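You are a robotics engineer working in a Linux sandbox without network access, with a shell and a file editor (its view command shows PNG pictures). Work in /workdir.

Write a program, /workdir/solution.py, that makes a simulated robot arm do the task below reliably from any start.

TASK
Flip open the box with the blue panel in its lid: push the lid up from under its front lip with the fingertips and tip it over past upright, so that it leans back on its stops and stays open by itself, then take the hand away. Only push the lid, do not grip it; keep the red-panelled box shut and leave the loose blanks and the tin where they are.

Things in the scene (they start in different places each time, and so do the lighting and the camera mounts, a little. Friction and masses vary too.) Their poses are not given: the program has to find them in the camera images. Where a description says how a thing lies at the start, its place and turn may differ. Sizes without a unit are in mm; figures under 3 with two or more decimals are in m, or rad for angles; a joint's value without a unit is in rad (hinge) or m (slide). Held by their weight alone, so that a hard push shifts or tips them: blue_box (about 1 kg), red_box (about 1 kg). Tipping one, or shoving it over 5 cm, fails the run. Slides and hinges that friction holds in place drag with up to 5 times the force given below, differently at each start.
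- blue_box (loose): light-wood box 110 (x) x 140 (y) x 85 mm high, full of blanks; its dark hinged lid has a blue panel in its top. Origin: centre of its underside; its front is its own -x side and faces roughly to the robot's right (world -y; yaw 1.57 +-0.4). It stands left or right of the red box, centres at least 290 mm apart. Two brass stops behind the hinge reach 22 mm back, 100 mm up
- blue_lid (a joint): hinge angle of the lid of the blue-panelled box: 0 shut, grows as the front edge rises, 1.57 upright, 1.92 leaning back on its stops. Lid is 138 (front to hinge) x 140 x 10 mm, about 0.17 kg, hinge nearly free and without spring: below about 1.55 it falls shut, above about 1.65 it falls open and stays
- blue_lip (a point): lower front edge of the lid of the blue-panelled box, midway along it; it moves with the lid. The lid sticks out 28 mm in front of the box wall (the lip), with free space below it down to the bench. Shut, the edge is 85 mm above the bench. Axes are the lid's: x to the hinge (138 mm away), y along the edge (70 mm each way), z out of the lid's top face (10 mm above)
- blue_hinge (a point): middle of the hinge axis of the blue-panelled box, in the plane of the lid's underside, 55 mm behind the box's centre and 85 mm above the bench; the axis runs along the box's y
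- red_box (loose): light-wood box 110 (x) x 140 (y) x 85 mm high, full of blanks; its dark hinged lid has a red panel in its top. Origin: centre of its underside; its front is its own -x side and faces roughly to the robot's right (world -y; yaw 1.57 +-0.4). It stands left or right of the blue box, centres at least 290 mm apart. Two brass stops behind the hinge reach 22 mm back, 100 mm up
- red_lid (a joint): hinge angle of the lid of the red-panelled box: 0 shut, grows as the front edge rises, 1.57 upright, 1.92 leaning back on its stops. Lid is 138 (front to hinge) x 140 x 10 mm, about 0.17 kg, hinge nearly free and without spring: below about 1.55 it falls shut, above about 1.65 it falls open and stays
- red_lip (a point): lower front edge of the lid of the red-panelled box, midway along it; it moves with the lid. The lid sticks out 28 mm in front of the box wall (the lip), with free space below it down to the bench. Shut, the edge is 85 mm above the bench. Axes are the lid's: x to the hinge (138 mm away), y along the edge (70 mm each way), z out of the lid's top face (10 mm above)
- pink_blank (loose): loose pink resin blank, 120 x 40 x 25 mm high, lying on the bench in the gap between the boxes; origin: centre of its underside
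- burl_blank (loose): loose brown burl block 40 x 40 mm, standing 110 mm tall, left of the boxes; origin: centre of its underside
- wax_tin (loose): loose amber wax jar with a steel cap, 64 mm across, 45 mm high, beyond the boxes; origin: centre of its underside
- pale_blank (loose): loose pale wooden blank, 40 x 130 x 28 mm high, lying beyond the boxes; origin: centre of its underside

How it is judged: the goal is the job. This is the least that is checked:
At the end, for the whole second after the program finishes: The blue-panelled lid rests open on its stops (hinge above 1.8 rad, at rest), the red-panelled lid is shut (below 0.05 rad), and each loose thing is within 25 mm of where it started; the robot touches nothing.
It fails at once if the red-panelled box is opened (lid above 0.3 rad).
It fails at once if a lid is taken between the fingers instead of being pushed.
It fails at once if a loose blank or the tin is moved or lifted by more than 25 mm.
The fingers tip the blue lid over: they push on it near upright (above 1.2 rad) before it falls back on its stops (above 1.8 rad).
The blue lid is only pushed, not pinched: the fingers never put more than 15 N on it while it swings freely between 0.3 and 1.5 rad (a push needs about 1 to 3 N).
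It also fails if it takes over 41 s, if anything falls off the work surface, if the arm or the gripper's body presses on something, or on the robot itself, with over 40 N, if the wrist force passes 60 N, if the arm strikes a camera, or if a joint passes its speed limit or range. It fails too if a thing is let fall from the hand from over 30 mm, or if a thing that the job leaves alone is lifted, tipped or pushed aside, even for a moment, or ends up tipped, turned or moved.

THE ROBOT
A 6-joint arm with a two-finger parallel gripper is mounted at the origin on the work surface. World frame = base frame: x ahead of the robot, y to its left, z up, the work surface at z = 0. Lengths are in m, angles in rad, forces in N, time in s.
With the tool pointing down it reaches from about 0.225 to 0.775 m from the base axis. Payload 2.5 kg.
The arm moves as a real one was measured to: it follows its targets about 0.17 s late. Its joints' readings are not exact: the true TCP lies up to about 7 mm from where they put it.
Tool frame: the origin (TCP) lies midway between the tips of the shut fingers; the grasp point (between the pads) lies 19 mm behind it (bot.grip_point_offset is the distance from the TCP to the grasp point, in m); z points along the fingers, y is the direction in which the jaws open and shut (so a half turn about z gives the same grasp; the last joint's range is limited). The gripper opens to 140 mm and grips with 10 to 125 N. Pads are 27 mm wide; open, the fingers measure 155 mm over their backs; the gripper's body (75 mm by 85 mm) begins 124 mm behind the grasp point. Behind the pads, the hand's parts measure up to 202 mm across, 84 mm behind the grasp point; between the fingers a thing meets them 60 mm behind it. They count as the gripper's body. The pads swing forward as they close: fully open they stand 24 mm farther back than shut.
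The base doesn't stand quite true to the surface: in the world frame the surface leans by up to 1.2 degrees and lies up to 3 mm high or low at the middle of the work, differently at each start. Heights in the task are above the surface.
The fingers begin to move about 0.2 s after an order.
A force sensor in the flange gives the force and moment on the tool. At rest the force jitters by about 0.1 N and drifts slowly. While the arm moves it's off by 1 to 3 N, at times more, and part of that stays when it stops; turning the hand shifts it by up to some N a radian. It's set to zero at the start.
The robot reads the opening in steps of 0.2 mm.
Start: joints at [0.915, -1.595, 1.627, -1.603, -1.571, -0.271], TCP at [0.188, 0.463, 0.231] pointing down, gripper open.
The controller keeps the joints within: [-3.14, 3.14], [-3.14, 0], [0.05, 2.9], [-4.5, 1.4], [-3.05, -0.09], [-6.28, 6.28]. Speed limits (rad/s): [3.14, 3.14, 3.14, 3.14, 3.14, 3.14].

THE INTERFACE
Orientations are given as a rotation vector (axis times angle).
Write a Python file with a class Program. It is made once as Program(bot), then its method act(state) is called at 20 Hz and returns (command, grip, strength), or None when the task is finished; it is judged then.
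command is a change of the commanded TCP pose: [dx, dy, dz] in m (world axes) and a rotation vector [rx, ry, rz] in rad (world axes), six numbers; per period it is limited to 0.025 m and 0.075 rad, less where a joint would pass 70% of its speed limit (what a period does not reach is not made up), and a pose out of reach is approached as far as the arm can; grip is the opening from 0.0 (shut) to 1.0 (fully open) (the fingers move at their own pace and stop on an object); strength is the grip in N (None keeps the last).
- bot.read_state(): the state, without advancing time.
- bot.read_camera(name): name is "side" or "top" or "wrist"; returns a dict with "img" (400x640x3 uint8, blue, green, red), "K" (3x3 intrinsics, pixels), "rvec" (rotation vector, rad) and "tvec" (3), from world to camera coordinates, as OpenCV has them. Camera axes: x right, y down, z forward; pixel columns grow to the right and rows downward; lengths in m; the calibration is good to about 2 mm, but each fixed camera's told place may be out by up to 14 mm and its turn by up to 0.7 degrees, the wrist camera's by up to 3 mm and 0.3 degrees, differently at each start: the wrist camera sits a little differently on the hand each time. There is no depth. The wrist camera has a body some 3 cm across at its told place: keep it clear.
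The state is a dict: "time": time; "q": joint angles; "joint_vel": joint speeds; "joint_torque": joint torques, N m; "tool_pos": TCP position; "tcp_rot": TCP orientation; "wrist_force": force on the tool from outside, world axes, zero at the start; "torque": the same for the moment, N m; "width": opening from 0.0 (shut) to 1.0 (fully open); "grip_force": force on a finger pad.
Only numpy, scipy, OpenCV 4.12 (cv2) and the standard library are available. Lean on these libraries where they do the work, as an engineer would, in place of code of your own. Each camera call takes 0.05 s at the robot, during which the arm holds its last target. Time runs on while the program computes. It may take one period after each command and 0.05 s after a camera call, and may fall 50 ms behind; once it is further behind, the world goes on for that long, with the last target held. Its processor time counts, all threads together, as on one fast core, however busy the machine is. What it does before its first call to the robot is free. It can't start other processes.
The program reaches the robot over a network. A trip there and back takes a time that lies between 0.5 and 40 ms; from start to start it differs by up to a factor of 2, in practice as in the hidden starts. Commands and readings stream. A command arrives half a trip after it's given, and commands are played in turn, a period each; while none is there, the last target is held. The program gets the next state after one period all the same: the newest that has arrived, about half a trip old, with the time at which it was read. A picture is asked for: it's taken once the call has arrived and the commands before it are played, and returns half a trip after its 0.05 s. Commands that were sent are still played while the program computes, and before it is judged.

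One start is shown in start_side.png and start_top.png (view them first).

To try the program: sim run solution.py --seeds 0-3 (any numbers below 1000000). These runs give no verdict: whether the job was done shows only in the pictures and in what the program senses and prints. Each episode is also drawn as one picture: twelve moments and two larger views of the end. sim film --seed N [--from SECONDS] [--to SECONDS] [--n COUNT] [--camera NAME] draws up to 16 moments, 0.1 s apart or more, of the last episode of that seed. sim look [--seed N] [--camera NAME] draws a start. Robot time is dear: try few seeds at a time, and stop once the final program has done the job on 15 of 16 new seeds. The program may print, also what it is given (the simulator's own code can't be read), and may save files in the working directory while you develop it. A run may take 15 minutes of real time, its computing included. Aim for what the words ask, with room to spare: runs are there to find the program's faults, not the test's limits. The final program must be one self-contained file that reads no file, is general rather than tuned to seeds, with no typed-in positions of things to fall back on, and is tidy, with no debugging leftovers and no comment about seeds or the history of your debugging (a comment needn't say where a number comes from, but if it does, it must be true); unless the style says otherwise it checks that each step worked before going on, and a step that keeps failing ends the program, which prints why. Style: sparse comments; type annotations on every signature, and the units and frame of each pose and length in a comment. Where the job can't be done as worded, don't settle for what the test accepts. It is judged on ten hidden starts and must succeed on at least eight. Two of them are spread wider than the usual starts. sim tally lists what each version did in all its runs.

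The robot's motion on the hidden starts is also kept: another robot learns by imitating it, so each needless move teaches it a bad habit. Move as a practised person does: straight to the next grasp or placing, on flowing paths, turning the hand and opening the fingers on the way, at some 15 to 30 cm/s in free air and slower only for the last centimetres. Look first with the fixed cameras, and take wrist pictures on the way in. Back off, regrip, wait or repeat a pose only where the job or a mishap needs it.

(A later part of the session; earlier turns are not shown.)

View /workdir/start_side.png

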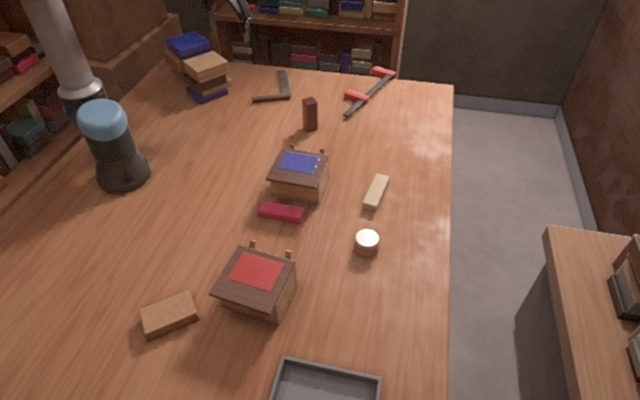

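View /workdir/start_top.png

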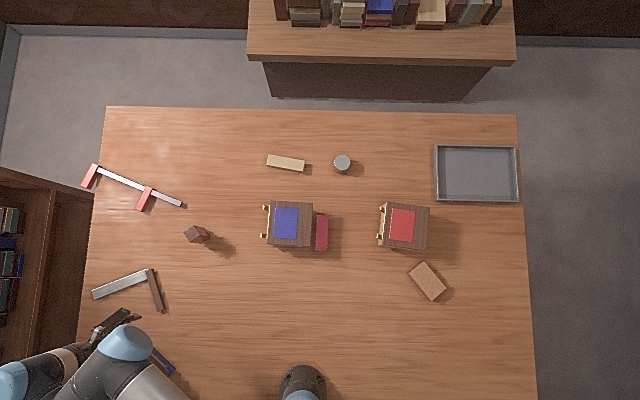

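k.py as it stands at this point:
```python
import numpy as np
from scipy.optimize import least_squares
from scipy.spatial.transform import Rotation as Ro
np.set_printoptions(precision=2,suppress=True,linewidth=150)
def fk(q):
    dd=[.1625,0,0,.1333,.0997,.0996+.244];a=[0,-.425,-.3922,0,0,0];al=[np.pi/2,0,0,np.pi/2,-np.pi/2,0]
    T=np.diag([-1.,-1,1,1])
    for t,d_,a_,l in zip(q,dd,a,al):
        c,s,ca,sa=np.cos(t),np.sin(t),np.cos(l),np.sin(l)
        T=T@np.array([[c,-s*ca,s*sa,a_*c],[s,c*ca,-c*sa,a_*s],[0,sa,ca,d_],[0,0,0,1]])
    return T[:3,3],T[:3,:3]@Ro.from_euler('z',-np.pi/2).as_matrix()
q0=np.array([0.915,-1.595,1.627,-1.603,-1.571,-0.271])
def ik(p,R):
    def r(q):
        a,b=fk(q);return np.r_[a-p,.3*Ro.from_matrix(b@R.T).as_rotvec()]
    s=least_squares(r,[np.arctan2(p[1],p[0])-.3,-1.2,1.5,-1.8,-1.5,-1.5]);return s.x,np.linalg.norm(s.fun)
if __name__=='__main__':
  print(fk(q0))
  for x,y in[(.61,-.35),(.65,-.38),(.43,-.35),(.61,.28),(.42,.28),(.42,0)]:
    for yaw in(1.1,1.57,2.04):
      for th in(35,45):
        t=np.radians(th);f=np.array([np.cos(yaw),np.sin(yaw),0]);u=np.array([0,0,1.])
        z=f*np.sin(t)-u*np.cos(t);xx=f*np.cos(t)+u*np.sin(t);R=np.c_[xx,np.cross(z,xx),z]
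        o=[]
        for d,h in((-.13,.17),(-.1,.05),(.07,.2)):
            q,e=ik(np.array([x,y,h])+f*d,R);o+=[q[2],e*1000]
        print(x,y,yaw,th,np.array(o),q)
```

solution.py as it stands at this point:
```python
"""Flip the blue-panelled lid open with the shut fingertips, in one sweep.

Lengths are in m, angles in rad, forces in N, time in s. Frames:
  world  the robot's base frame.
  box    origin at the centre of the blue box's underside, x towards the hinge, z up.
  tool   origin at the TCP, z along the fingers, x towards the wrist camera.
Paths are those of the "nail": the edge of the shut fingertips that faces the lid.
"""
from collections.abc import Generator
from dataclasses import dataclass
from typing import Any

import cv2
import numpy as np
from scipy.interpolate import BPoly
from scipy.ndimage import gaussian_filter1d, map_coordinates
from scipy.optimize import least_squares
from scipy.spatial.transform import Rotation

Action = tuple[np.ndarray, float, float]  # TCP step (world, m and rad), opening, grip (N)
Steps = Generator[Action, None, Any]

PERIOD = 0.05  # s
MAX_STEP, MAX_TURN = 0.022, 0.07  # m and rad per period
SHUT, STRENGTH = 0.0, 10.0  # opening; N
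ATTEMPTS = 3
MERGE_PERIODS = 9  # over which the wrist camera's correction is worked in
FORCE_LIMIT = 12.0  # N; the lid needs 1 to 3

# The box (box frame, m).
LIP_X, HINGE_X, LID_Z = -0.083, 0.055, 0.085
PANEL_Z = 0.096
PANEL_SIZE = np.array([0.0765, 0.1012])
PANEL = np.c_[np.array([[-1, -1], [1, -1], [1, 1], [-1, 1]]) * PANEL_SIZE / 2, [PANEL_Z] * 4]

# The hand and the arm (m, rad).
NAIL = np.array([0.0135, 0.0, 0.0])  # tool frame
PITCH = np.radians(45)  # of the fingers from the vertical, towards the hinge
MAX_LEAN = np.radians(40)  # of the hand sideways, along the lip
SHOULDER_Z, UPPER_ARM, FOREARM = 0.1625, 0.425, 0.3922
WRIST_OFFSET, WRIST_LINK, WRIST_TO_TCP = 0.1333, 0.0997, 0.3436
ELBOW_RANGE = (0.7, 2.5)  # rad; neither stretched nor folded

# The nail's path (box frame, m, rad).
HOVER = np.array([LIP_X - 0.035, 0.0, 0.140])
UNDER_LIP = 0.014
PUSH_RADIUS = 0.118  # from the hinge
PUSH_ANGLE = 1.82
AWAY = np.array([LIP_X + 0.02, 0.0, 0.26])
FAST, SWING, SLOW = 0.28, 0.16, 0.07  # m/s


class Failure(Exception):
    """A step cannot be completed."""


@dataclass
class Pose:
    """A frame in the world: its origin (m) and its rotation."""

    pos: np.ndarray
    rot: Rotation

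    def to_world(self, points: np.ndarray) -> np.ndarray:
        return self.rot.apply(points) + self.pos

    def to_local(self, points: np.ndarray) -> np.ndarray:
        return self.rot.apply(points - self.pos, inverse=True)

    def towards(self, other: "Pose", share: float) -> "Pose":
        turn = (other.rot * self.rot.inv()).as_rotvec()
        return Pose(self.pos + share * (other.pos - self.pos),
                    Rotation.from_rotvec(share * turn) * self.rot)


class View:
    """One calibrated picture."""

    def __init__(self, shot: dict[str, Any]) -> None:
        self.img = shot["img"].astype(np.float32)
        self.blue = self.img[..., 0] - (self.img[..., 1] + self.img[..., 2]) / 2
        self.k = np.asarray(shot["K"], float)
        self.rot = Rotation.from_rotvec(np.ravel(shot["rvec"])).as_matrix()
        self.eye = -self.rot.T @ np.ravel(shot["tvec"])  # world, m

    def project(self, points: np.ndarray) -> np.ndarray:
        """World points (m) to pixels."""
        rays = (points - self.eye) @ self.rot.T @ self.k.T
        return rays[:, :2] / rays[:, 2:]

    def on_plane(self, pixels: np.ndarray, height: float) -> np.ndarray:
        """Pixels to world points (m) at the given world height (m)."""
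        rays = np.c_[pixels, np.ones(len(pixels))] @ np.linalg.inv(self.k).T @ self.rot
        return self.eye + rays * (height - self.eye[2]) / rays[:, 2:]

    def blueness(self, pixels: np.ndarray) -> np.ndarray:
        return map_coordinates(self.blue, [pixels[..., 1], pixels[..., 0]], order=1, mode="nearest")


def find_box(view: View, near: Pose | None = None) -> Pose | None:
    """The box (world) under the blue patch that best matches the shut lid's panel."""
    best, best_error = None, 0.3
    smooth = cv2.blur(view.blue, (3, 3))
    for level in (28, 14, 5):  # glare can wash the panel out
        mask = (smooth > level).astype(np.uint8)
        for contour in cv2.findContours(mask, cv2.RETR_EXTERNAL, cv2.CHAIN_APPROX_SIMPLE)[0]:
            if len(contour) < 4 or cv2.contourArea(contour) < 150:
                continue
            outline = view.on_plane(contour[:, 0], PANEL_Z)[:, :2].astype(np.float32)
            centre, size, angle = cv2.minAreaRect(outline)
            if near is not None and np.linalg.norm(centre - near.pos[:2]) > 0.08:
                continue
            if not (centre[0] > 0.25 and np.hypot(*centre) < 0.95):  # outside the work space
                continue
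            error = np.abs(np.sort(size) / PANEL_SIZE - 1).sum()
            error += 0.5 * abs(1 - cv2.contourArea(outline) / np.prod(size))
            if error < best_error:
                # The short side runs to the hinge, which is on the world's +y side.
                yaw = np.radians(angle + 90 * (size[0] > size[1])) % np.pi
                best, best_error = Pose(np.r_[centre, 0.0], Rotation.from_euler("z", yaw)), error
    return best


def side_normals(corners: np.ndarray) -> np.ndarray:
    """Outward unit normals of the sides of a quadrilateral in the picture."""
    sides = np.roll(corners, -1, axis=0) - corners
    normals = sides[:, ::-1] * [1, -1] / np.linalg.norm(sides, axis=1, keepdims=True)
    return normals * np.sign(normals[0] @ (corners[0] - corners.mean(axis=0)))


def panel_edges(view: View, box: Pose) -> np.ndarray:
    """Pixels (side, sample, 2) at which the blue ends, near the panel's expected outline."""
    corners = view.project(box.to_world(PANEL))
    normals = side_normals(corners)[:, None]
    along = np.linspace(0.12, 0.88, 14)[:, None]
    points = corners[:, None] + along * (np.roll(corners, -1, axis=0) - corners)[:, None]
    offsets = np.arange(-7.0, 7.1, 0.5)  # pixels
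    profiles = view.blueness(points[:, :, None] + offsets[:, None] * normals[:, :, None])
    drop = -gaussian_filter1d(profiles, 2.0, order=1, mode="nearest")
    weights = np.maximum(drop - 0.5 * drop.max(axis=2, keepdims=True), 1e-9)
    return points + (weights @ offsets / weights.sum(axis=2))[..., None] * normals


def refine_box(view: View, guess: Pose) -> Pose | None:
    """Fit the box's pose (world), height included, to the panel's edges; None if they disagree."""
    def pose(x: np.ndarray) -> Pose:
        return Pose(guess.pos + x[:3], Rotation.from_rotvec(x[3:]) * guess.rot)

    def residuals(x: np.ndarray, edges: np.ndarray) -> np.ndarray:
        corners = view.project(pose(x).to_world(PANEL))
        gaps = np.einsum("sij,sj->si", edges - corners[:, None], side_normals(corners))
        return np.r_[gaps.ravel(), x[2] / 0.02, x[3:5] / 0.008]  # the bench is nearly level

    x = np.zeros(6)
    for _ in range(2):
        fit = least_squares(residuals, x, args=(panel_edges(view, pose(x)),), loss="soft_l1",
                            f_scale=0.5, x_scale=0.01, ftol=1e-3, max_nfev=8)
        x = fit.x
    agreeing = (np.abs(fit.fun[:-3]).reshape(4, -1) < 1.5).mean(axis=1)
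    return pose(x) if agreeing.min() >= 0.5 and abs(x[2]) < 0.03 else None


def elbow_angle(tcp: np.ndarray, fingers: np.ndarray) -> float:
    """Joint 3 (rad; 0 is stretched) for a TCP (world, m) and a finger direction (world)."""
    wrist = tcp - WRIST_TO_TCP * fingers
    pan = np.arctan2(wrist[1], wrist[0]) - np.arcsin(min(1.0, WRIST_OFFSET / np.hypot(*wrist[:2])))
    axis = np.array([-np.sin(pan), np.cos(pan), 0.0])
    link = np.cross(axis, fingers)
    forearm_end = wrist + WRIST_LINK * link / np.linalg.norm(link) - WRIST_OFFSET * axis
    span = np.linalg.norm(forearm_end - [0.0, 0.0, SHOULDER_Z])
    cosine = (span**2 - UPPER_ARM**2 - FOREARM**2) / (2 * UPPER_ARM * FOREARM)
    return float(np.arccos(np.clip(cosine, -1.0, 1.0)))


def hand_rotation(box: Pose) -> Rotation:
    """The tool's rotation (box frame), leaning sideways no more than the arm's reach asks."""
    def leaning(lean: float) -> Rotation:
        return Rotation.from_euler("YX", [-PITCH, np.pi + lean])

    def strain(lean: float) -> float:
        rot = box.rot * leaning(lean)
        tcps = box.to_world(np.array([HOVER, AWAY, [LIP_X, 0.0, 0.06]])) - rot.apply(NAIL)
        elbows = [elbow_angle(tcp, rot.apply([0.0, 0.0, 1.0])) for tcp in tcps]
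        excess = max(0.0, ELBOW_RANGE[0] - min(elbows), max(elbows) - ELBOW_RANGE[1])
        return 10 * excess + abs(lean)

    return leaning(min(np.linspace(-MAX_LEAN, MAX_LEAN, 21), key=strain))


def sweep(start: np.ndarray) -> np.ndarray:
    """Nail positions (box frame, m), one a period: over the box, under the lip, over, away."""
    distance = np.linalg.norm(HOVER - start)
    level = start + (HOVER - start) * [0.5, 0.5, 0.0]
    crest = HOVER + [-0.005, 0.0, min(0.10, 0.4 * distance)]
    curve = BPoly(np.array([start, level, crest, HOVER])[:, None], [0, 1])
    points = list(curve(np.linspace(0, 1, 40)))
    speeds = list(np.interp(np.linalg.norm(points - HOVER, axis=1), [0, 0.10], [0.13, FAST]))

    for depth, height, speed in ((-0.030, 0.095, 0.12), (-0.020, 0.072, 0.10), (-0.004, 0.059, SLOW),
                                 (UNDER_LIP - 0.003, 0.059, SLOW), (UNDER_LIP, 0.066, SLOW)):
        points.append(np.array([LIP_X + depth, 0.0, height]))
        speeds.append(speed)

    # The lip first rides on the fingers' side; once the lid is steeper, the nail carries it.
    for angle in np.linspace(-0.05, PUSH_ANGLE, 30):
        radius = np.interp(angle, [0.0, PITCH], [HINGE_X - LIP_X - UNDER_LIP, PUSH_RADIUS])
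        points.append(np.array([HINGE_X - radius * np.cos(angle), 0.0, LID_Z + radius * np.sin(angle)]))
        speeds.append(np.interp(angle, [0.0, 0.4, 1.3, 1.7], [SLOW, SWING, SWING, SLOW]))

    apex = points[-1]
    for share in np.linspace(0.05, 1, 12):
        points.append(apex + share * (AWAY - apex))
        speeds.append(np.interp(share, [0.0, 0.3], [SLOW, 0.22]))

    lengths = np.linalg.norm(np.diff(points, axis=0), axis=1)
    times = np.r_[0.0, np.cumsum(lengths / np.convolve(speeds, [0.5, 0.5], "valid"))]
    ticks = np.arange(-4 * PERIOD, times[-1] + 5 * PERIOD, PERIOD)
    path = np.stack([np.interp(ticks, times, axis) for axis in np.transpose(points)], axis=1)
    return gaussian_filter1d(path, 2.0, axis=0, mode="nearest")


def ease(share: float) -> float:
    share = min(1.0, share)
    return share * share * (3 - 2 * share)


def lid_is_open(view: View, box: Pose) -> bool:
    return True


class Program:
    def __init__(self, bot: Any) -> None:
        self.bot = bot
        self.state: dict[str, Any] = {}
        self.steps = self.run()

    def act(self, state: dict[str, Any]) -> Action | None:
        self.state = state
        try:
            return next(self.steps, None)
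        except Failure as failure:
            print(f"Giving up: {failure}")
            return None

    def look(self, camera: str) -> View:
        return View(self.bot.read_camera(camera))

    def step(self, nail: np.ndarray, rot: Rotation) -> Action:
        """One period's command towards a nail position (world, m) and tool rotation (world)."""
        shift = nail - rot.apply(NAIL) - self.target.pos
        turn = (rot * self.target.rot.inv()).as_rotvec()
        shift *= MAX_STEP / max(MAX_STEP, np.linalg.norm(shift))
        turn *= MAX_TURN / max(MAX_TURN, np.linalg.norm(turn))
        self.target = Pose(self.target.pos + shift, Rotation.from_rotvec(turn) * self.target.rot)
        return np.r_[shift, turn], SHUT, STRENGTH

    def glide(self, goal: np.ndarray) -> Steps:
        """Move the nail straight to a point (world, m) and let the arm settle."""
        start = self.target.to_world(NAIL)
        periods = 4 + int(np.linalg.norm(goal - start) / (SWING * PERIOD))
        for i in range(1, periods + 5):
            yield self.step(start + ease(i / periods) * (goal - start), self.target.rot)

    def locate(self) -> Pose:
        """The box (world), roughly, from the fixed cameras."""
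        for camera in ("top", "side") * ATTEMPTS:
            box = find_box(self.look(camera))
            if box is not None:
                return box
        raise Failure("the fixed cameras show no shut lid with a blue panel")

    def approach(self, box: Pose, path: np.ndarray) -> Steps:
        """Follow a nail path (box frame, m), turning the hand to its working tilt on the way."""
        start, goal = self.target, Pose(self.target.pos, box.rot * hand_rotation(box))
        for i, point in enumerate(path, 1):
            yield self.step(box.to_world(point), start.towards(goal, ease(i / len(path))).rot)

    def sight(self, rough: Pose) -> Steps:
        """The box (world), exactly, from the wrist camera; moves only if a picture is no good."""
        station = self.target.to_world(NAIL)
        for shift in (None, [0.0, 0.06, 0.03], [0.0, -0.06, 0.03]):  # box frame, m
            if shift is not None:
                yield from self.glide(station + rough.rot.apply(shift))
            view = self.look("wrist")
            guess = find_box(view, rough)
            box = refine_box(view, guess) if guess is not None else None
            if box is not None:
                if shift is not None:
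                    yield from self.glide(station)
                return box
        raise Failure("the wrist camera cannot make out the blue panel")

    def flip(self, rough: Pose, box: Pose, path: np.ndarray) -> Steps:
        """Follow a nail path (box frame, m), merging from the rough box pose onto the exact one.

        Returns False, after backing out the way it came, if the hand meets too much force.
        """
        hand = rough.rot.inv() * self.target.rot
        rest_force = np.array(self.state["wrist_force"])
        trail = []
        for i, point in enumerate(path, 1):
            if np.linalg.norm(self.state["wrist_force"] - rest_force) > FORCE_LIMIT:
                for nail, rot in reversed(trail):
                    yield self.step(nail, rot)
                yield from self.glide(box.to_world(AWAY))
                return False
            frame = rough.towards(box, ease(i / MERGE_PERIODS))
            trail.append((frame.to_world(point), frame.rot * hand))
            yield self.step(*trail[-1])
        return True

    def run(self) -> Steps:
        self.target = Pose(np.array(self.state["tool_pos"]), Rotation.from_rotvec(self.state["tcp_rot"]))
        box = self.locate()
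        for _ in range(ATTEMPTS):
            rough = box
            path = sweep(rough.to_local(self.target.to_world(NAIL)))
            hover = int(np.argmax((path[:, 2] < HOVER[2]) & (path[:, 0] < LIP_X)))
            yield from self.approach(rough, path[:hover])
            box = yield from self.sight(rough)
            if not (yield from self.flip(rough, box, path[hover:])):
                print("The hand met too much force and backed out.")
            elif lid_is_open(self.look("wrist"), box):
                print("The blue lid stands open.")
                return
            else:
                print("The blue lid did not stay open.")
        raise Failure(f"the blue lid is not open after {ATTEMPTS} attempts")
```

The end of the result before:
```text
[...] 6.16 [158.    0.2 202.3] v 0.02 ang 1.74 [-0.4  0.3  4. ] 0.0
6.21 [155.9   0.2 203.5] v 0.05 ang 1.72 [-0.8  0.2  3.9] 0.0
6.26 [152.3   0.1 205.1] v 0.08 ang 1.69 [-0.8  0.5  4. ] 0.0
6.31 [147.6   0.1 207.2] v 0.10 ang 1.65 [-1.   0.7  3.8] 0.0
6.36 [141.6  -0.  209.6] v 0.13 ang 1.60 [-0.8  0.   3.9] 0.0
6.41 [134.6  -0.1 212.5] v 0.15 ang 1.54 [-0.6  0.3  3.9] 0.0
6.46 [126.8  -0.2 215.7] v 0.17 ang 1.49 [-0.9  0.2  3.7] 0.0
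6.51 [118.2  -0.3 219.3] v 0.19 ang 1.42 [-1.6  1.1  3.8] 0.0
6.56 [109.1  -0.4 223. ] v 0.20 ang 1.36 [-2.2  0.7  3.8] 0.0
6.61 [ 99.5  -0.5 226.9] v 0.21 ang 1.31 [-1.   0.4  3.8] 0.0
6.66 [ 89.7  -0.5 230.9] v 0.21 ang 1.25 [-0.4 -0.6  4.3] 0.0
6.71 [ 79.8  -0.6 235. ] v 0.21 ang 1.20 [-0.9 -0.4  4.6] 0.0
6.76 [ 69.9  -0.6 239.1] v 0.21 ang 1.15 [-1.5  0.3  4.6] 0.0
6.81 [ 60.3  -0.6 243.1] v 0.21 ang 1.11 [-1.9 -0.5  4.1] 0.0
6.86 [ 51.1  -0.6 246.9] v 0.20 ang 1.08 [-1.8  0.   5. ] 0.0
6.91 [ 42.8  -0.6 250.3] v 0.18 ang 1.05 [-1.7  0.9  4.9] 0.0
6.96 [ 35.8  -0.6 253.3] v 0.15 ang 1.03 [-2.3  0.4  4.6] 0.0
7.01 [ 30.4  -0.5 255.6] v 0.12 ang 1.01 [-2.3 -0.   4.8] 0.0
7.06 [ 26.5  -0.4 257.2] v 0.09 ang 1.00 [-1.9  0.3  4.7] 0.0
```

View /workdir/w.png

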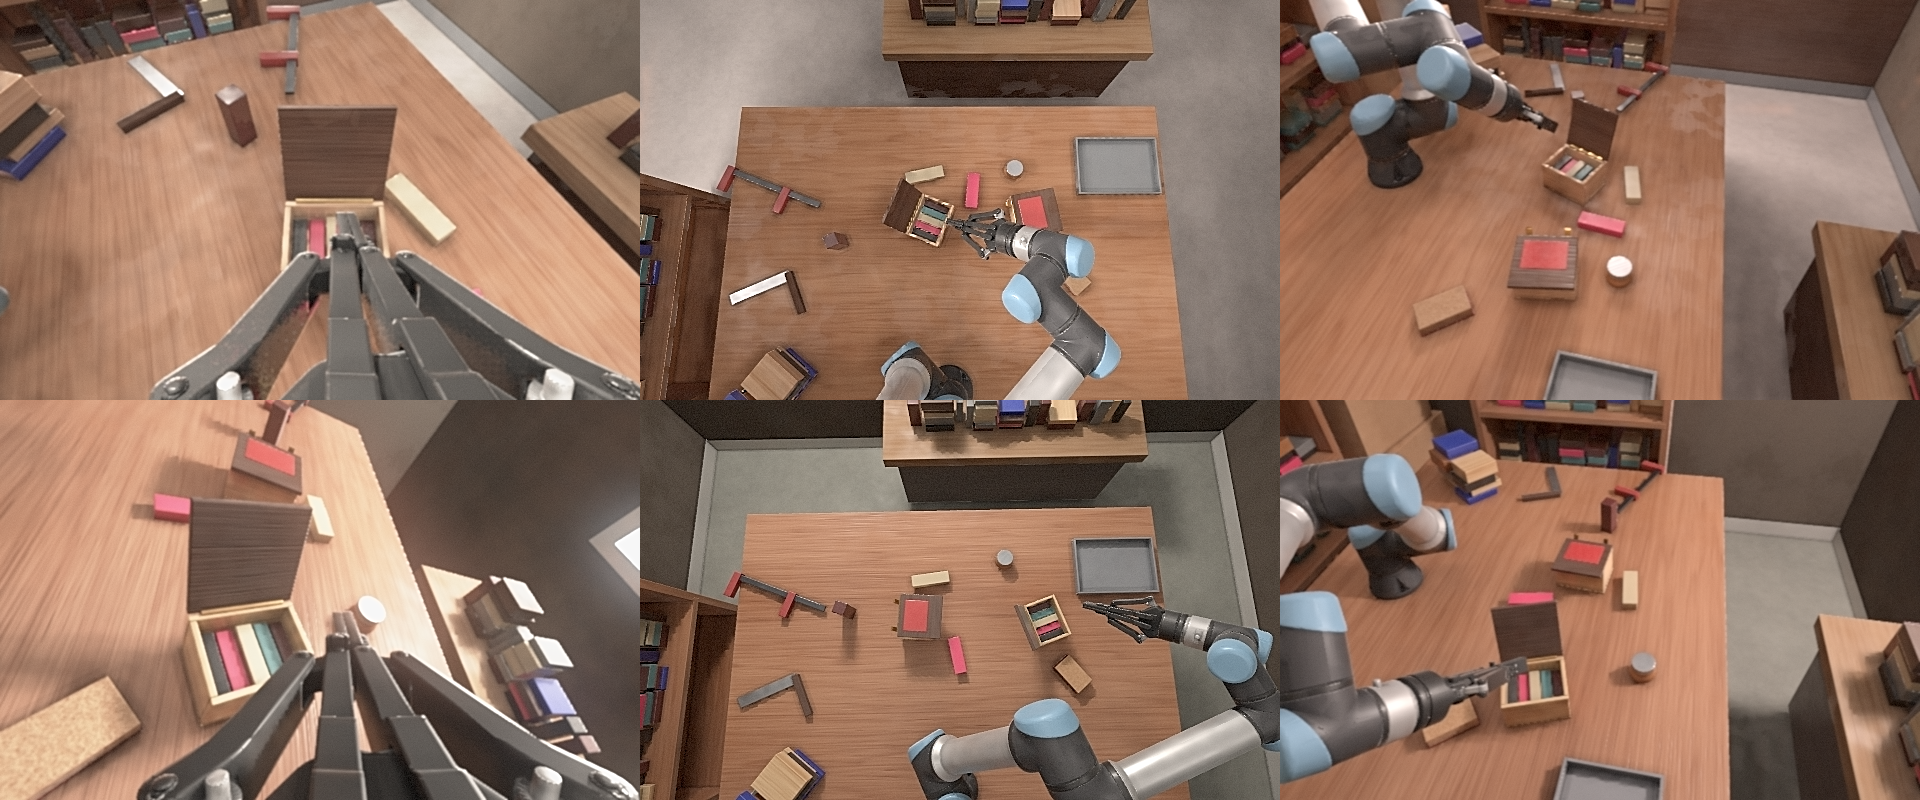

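```bash
cd /workdir; python3 - <<'E'
s=open('solution.py').read()
a=s.index("    for depth, height, speed in");b=s.index("    apex = points[-1]")
s=s[:a]+'''    for depth, height, speed in HOOK:
        points.append(np.array([LIP_X + depth, 0.0, height]))
        speeds.append(speed)

    # The lip first rides on the fingers' side; once the lid is steeper, the nail carries it.
    for angle in np.linspace(-0.15, PUSH_ANGLE, 30):
        points.append(on_lid(PUSH_RADIUS, 0.0, angle))
        speeds.append(np.interp(angle, [-0.05, 0.35, 1.3, 1.7], [SLOW, SWING, SWING, SLOW]))

'''+s[b:]
s=s.replace("""UNDER_LIP = 0.014
PUSH_RADIUS = 0.118  # from the hinge
PUSH_ANGLE = 1.82
AWAY = np.array([LIP_X + 0.02, 0.0, 0.26])
FAST, SWING, SLOW = 0.28, 0.16, 0.07  # m/s
""","""FAST, SWING, SLOW = 0.28, 0.18, 0.07  # m/s
HOOK = (  # depth behind the lip, height, speed
    (-0.031, 0.095, 0.13), (-0.021, 0.072, 0.11), (-0.005, 0.059, 0.08), (0.012, 0.058, SLOW))
PUSH_RADIUS = 0.123  # from the hinge
PUSH_ANGLE = 1.85  # smoothing ends the push a little sooner
AWAY = np.array([LIP_X + 0.02, 0.0, 0.26])
""")
s=s.replace("LIP_X, HINGE_X, LID_Z = -0.083, 0.055, 0.085\n","LIP_X, HINGE_X, LID_Z, LID_HALF_WIDTH = -0.083, 0.055, 0.085, 0.070\nOPEN_ANGLE = 1.92  # rad\n")
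s=s.replace('''def lid_is_open(view: View, box: Pose) -> bool:
    return True


''','')
s=s.replace('''def elbow_angle(''','''def on_lid(radius: float, across: float, angle: float) -> np.ndarray:
    """A point of the lid's underside (box frame, m) at a hinge angle (rad)."""
    return np.array([HINGE_X - radius * np.cos(angle), across, LID_Z + radius * np.sin(angle)])


def open_score(view: View, box: Pose) -> float:
    """Share of the outline of a lid leaning on its stops that is dark within and lighter without."""
    length = HINGE_X - LIP_X

    def rim(margin: float) -> np.ndarray:
        spots = [(r, side * (LID_HALF_WIDTH + margin)) for side in (-1, 1)
                 for r in np.linspace(0.03, length - 0.015, 10)]
        spots += [(length + margin + max(0.0, margin), y) for y in np.linspace(-0.055, 0.055, 10)]
        points = np.array([on_lid(r, y, OPEN_ANGLE) for r, y in spots])
        return sample(view.img[..., 2], view.project(box.to_world(points)))

    return float(np.mean(rim(-0.008) < 0.8 * rim(0.012)))


def shut_score(view: View, box: Pose) -> float:
    """Share of the shut lid's panel that shows plainly blue."""
    grid = np.mgrid[-0.4:0.4:9j, -0.4:0.4:9j].reshape(2, -1).T * PANEL_SIZE
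    pixels = view.project(box.to_world(np.c_[grid, np.full(len(grid), PANEL_Z)]))
    return float(np.mean(sample(view.img[..., 0] - view.img[..., 1:].max(axis=2), pixels) > 15))


def elbow_angle(''')
s=s.replace('''
    def blueness(self, pixels: np.ndarray) -> np.ndarray:
        return map_coordinates(self.blue, [pixels[..., 1], pixels[..., 0]], order=1, mode="nearest")
''','''

def sample(image: np.ndarray, pixels: np.ndarray) -> np.ndarray:
    return map_coordinates(image, [pixels[..., 1], pixels[..., 0]], order=1, mode="nearest")
''').replace("view.blueness(","sample(view.blue, ")
a=s.index('            elif lid_is_open');b=s.index('        raise Failure(f"the blue lid is not open')
s=s[:a]+'''                continue
            view = self.look("wrist")
            if shut_score(view, box) > 0.2:
                print("The blue lid is still shut.")
            elif open_score(view, box) > 0.5:
                print("The blue lid rests open on its stops.")
                return
            else:
                raise Failure("the blue lid shows neither shut nor on its stops")
'''+s[b:]
open('solution.py','w').write(s)
E
cat > x.py <<'E'
from solution import *
import k,pickle,glob
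from scipy.optimize import least_squares
for f in sorted(glob.glob('d/r*.pkl')):
    info,shots,log=pickle.load(open(f,'rb'));b=Pose(info['box'][0],Rotation.from_rotvec(info['box'][1]))
    print([(round(open_score(View(s[2]),b),2),round(shut_score(View(s[2]),b),2)) for s in shots if s[0]=='wrist'])
p0,R0=k.fk(k.q0);S=Pose(p0,Rotation.from_matrix(R0))
for x,y in[(.62,-.36),(.67,-.40),(.40,-.38),(.67,0.0),(.66,.32),(.39,.32),(.39,0.03)]:
  for yaw in(1.0,1.57,1.97,2.14):
    box=Pose(np.array([x,y,0]),Rotation.from_euler('z',yaw));h=hand_rotation(box)
    path=sweep(box.to_local(S.to_world(NAIL)));n=int(np.argmax((path[:, 2] < HOVER[2]) & (path[:, 0] < LIP_X)))
    G=Pose(p0,box.rot*h);q=k.q0;Q=[];E=[];Rs=[]
    for i,p in enumerate(path,1):
        R=S.towards(G,ease(i/n)).rot;t=box.to_world(p)-R.apply(NAIL);Rm=R.as_matrix();Rs.append(R)
        if i%2: continue
        def r(q):
            a,b=k.fk(q);return np.r_[a-t,.3*Rotation.from_matrix(b@Rm.T).as_rotvec()]
        s=least_squares(r,q,method='lm');q=s.x;Q.append(q);E.append(np.linalg.norm(s.fun))
    Q=np.array(Q)
    print(x,y,yaw,'lean',np.degrees(np.arcsin(h.apply([0,0,1.])[1])).round(),'err',round(max(E)*1000,1),'qd',np.abs(np.diff(Q,axis=0)).max().round(3)*10,'turn',max((a*b.inv()).magnitude() for a,b in zip(Rs,Rs[1:])).round(3),'min',Q.min(0)[1:5],'max',Q.max(0)[1:5])
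E
python3 x.py
```

```text
[(0.1, 1.0), (0.97, 0.0)]
[(0.17, 1.0), (0.93, 0.0)]
Traceback (most recent call last):
  File "/workdir/x.py", line 20, in <module>
    print(x,y,yaw,'lean',np.degrees(np.arcsin(h.apply([0,0,1.])[1])).round(),'err',round(max(E)*1000,1),'qd',np.abs(np.diff(Q,axis=0)).max().round(3)*10,'turn',max((a*b.inv()).magnitude() for a,b in zip(Rs,Rs[1:])).round(3),'min',Q.min(0)[1:5],'max',Q.max(0)[1:5])
                                                                                                                                                                ^^^^^^^^^^^^^^^^^^^^^^^^^^^^^^^^^^^^^^^^^^^^^^^^^^^^^^^^^^^^
AttributeError: 'float' object has no attribute 'round'
```

```bash
cd /workdir; sed -i "s/'turn',max((a\*b.inv()).magnitude() for a,b in zip(Rs,Rs\[1:\])).round(3)/'turn',round(max((a*b.inv()).magnitude() for a,b in zip(Rs,Rs[1:])),3)/" x.py; python3 x.py
```

```text
[(0.1, 1.0), (0.97, 0.0)]
[(0.17, 1.0), (0.93, 0.0)]
0.62 -0.36 1.0 lean -4.0 err 0.0 qd 1.3 turn 0.015 min [-2.2   0.85 -1.64 -1.57] max [-0.82  2.08 -1.07 -0.82]
0.62 -0.36 1.57 lean -32.0 err 0.0 qd 1.3 turn 0.017 min [-2.2   0.78 -1.67 -1.57] max [-0.66  2.11 -1.01 -0.71]
0.62 -0.36 1.97 lean -0.0 err 126.1 qd 4.779999999999999 turn 0.019 min [-1.96 -0.   -1.62 -1.57] max [-0.25  1.93 -0.43 -1.25]
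0.62 -0.36 2.14 lean -0.0 err 143.0 qd 4.92 turn 0.021 min [-1.93 -0.   -1.62 -1.57] max [-0.26  1.91 -0.43 -1.31]
0.67 -0.4 1.0 lean -12.0 err 0.0 qd 1.22 turn 0.015 min [-2.19  0.85 -1.69 -1.57] max [-0.78  2.09 -1.26 -0.77]
0.67 -0.4 1.57 lean -40.0 err 0.0 qd 1.22 turn 0.017 min [-2.19  0.72 -1.69 -1.58] max [-0.59  2.12 -1.15 -0.6 ]
0.67 -0.4 1.97 lean -0.0 err 165.0 qd 4.61 turn 0.018 min [-1.94 -0.   -1.62 -1.57] max [-0.25  1.92 -0.49 -1.21]
0.67 -0.4 2.14 lean -0.0 err 182.5 qd 4.83 turn 0.02 min [-1.91 -0.   -1.61 -1.57] max [-0.26  1.89 -0.48 -1.31]
0.4 -0.38 1.0 lean -0.0 err 0.0 qd 2.08 turn 0.015 min [-2.45  1.04 -1.62 -1.57] max [-0.94  2.12 -0.88 -0.99]
0.4 -0.38 1.57 lean -16.0 err 0.0 qd 1.9 turn 0.016 min [-2.35  0.7  -1.63 -1.57] max [-0.71  2.11 -0.69 -1.09]
0.4 -0.38 1.97 lean -40.0 err 0.0 qd 2.07 turn 0.02 min [-2.38  0.63 -1.65 -1.57] max [-0.6   2.14 -0.57 -0.99]
0.4 -0.38 2.14 lean -40.0 err 0.0 qd 1.98 turn 0.022 min [-2.32  0.17 -1.65 -1.57] max [-0.38  2.12 -0.37 -1.07]
0.67 0.0 1.0 lean -0.0 err 0.0 qd 1.08 turn 0.02 min [-2.02  1.6  -2.09 -1.57] max [-1.21  2.06 -1.61 -0.79]
0.67 0.0 1.57 lean -0.0 err 0.0 qd 1.1400000000000001 turn 0.02 min [-1.88  0.84 -1.68 -1.57] max [-0.83  1.92 -0.95 -0.88]
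0.67 0.0 1.97 lean -20.0 err 0.0 qd 1.19 turn 0.024 min [-1.88  0.82 -1.73 -1.57] max [-0.75  1.93 -0.96 -0.82]
0.67 0.0 2.14 lean -28.0 err 0.0 qd 1.23 turn 0.026 min [-1.88  0.77 -1.76 -1.57] max [-0.69  1.94 -0.91 -0.79]
0.66 0.32 1.0 lean -0.0 err 0.0 qd 0.8699999999999999 turn 0.027 min [-1.85  1.63 -2.83 -1.57] max [-1.23  2.2  -1.61 -0.83]
0.66 0.32 1.57 lean -0.0 err 0.0 qd 1.03 turn 0.027 min [-1.73  1.3  -1.94 -1.57] max [-1.03  1.83 -1.49 -0.79]
0.66 0.32 1.97 lean -4.0 err 0.0 qd 1.18 turn 0.032 min [-1.68  0.79 -1.74 -1.57] max [-0.79  1.76 -1.06 -0.82]
0.66 0.32 2.14 lean -12.0 err 0.0 qd 1.21 turn 0.034 min [-1.68  0.77 -1.77 -1.57] max [-0.75  1.76 -1.06 -0.8 ]
0.39 0.32 1.0 lean 24.0 err 0.0 qd 2.0300000000000002 turn 0.041 min [-2.14  1.64 -1.98 -1.57] max [-1.6   2.47 -1.26 -0.7 ]
0.39 0.32 1.57 lean -0.0 err 0.0 qd 1.9 turn 0.037 min [-2.03  1.64 -2.   -1.57] max [-1.6   2.34 -1.37 -0.79]
0.39 0.32 1.97 lean -0.0 err 0.0 qd 1.9700000000000002 turn 0.046 min [-1.86  1.63 -1.71 -1.57] max [-1.33  1.97 -1.17 -0.84]
0.39 0.32 2.14 lean -0.0 err 0.0 qd 1.98 turn 0.049 min [-1.8   1.49 -1.69 -1.57] max [-1.22  1.87 -1.08 -0.89]
0.39 0.03 1.0 lean -0.0 err 0.0 qd 2.63 turn 0.024 min [-2.51  1.63 -1.7  -1.57] max [-1.6   2.44 -0.95 -0.81]
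0.39 0.03 1.57 lean -0.0 err 0.0 qd 1.87 turn 0.025 min [-2.18  1.63 -1.67 -1.57] max [-1.38  2.08 -0.98 -0.98]
0.39 0.03 1.97 lean -0.0 err 0.0 qd 1.79 turn 0.031 min [-2.02  1.4  -1.65 -1.57] max [-1.16  1.99 -0.89 -1.15]
0.39 0.03 2.14 lean -0.0 err 0.0 qd 1.7999999999999998 turn 0.034 min [-1.97  1.28 -1.64 -1.57] max [-1.09  1.95 -0.84 -1.21]
```

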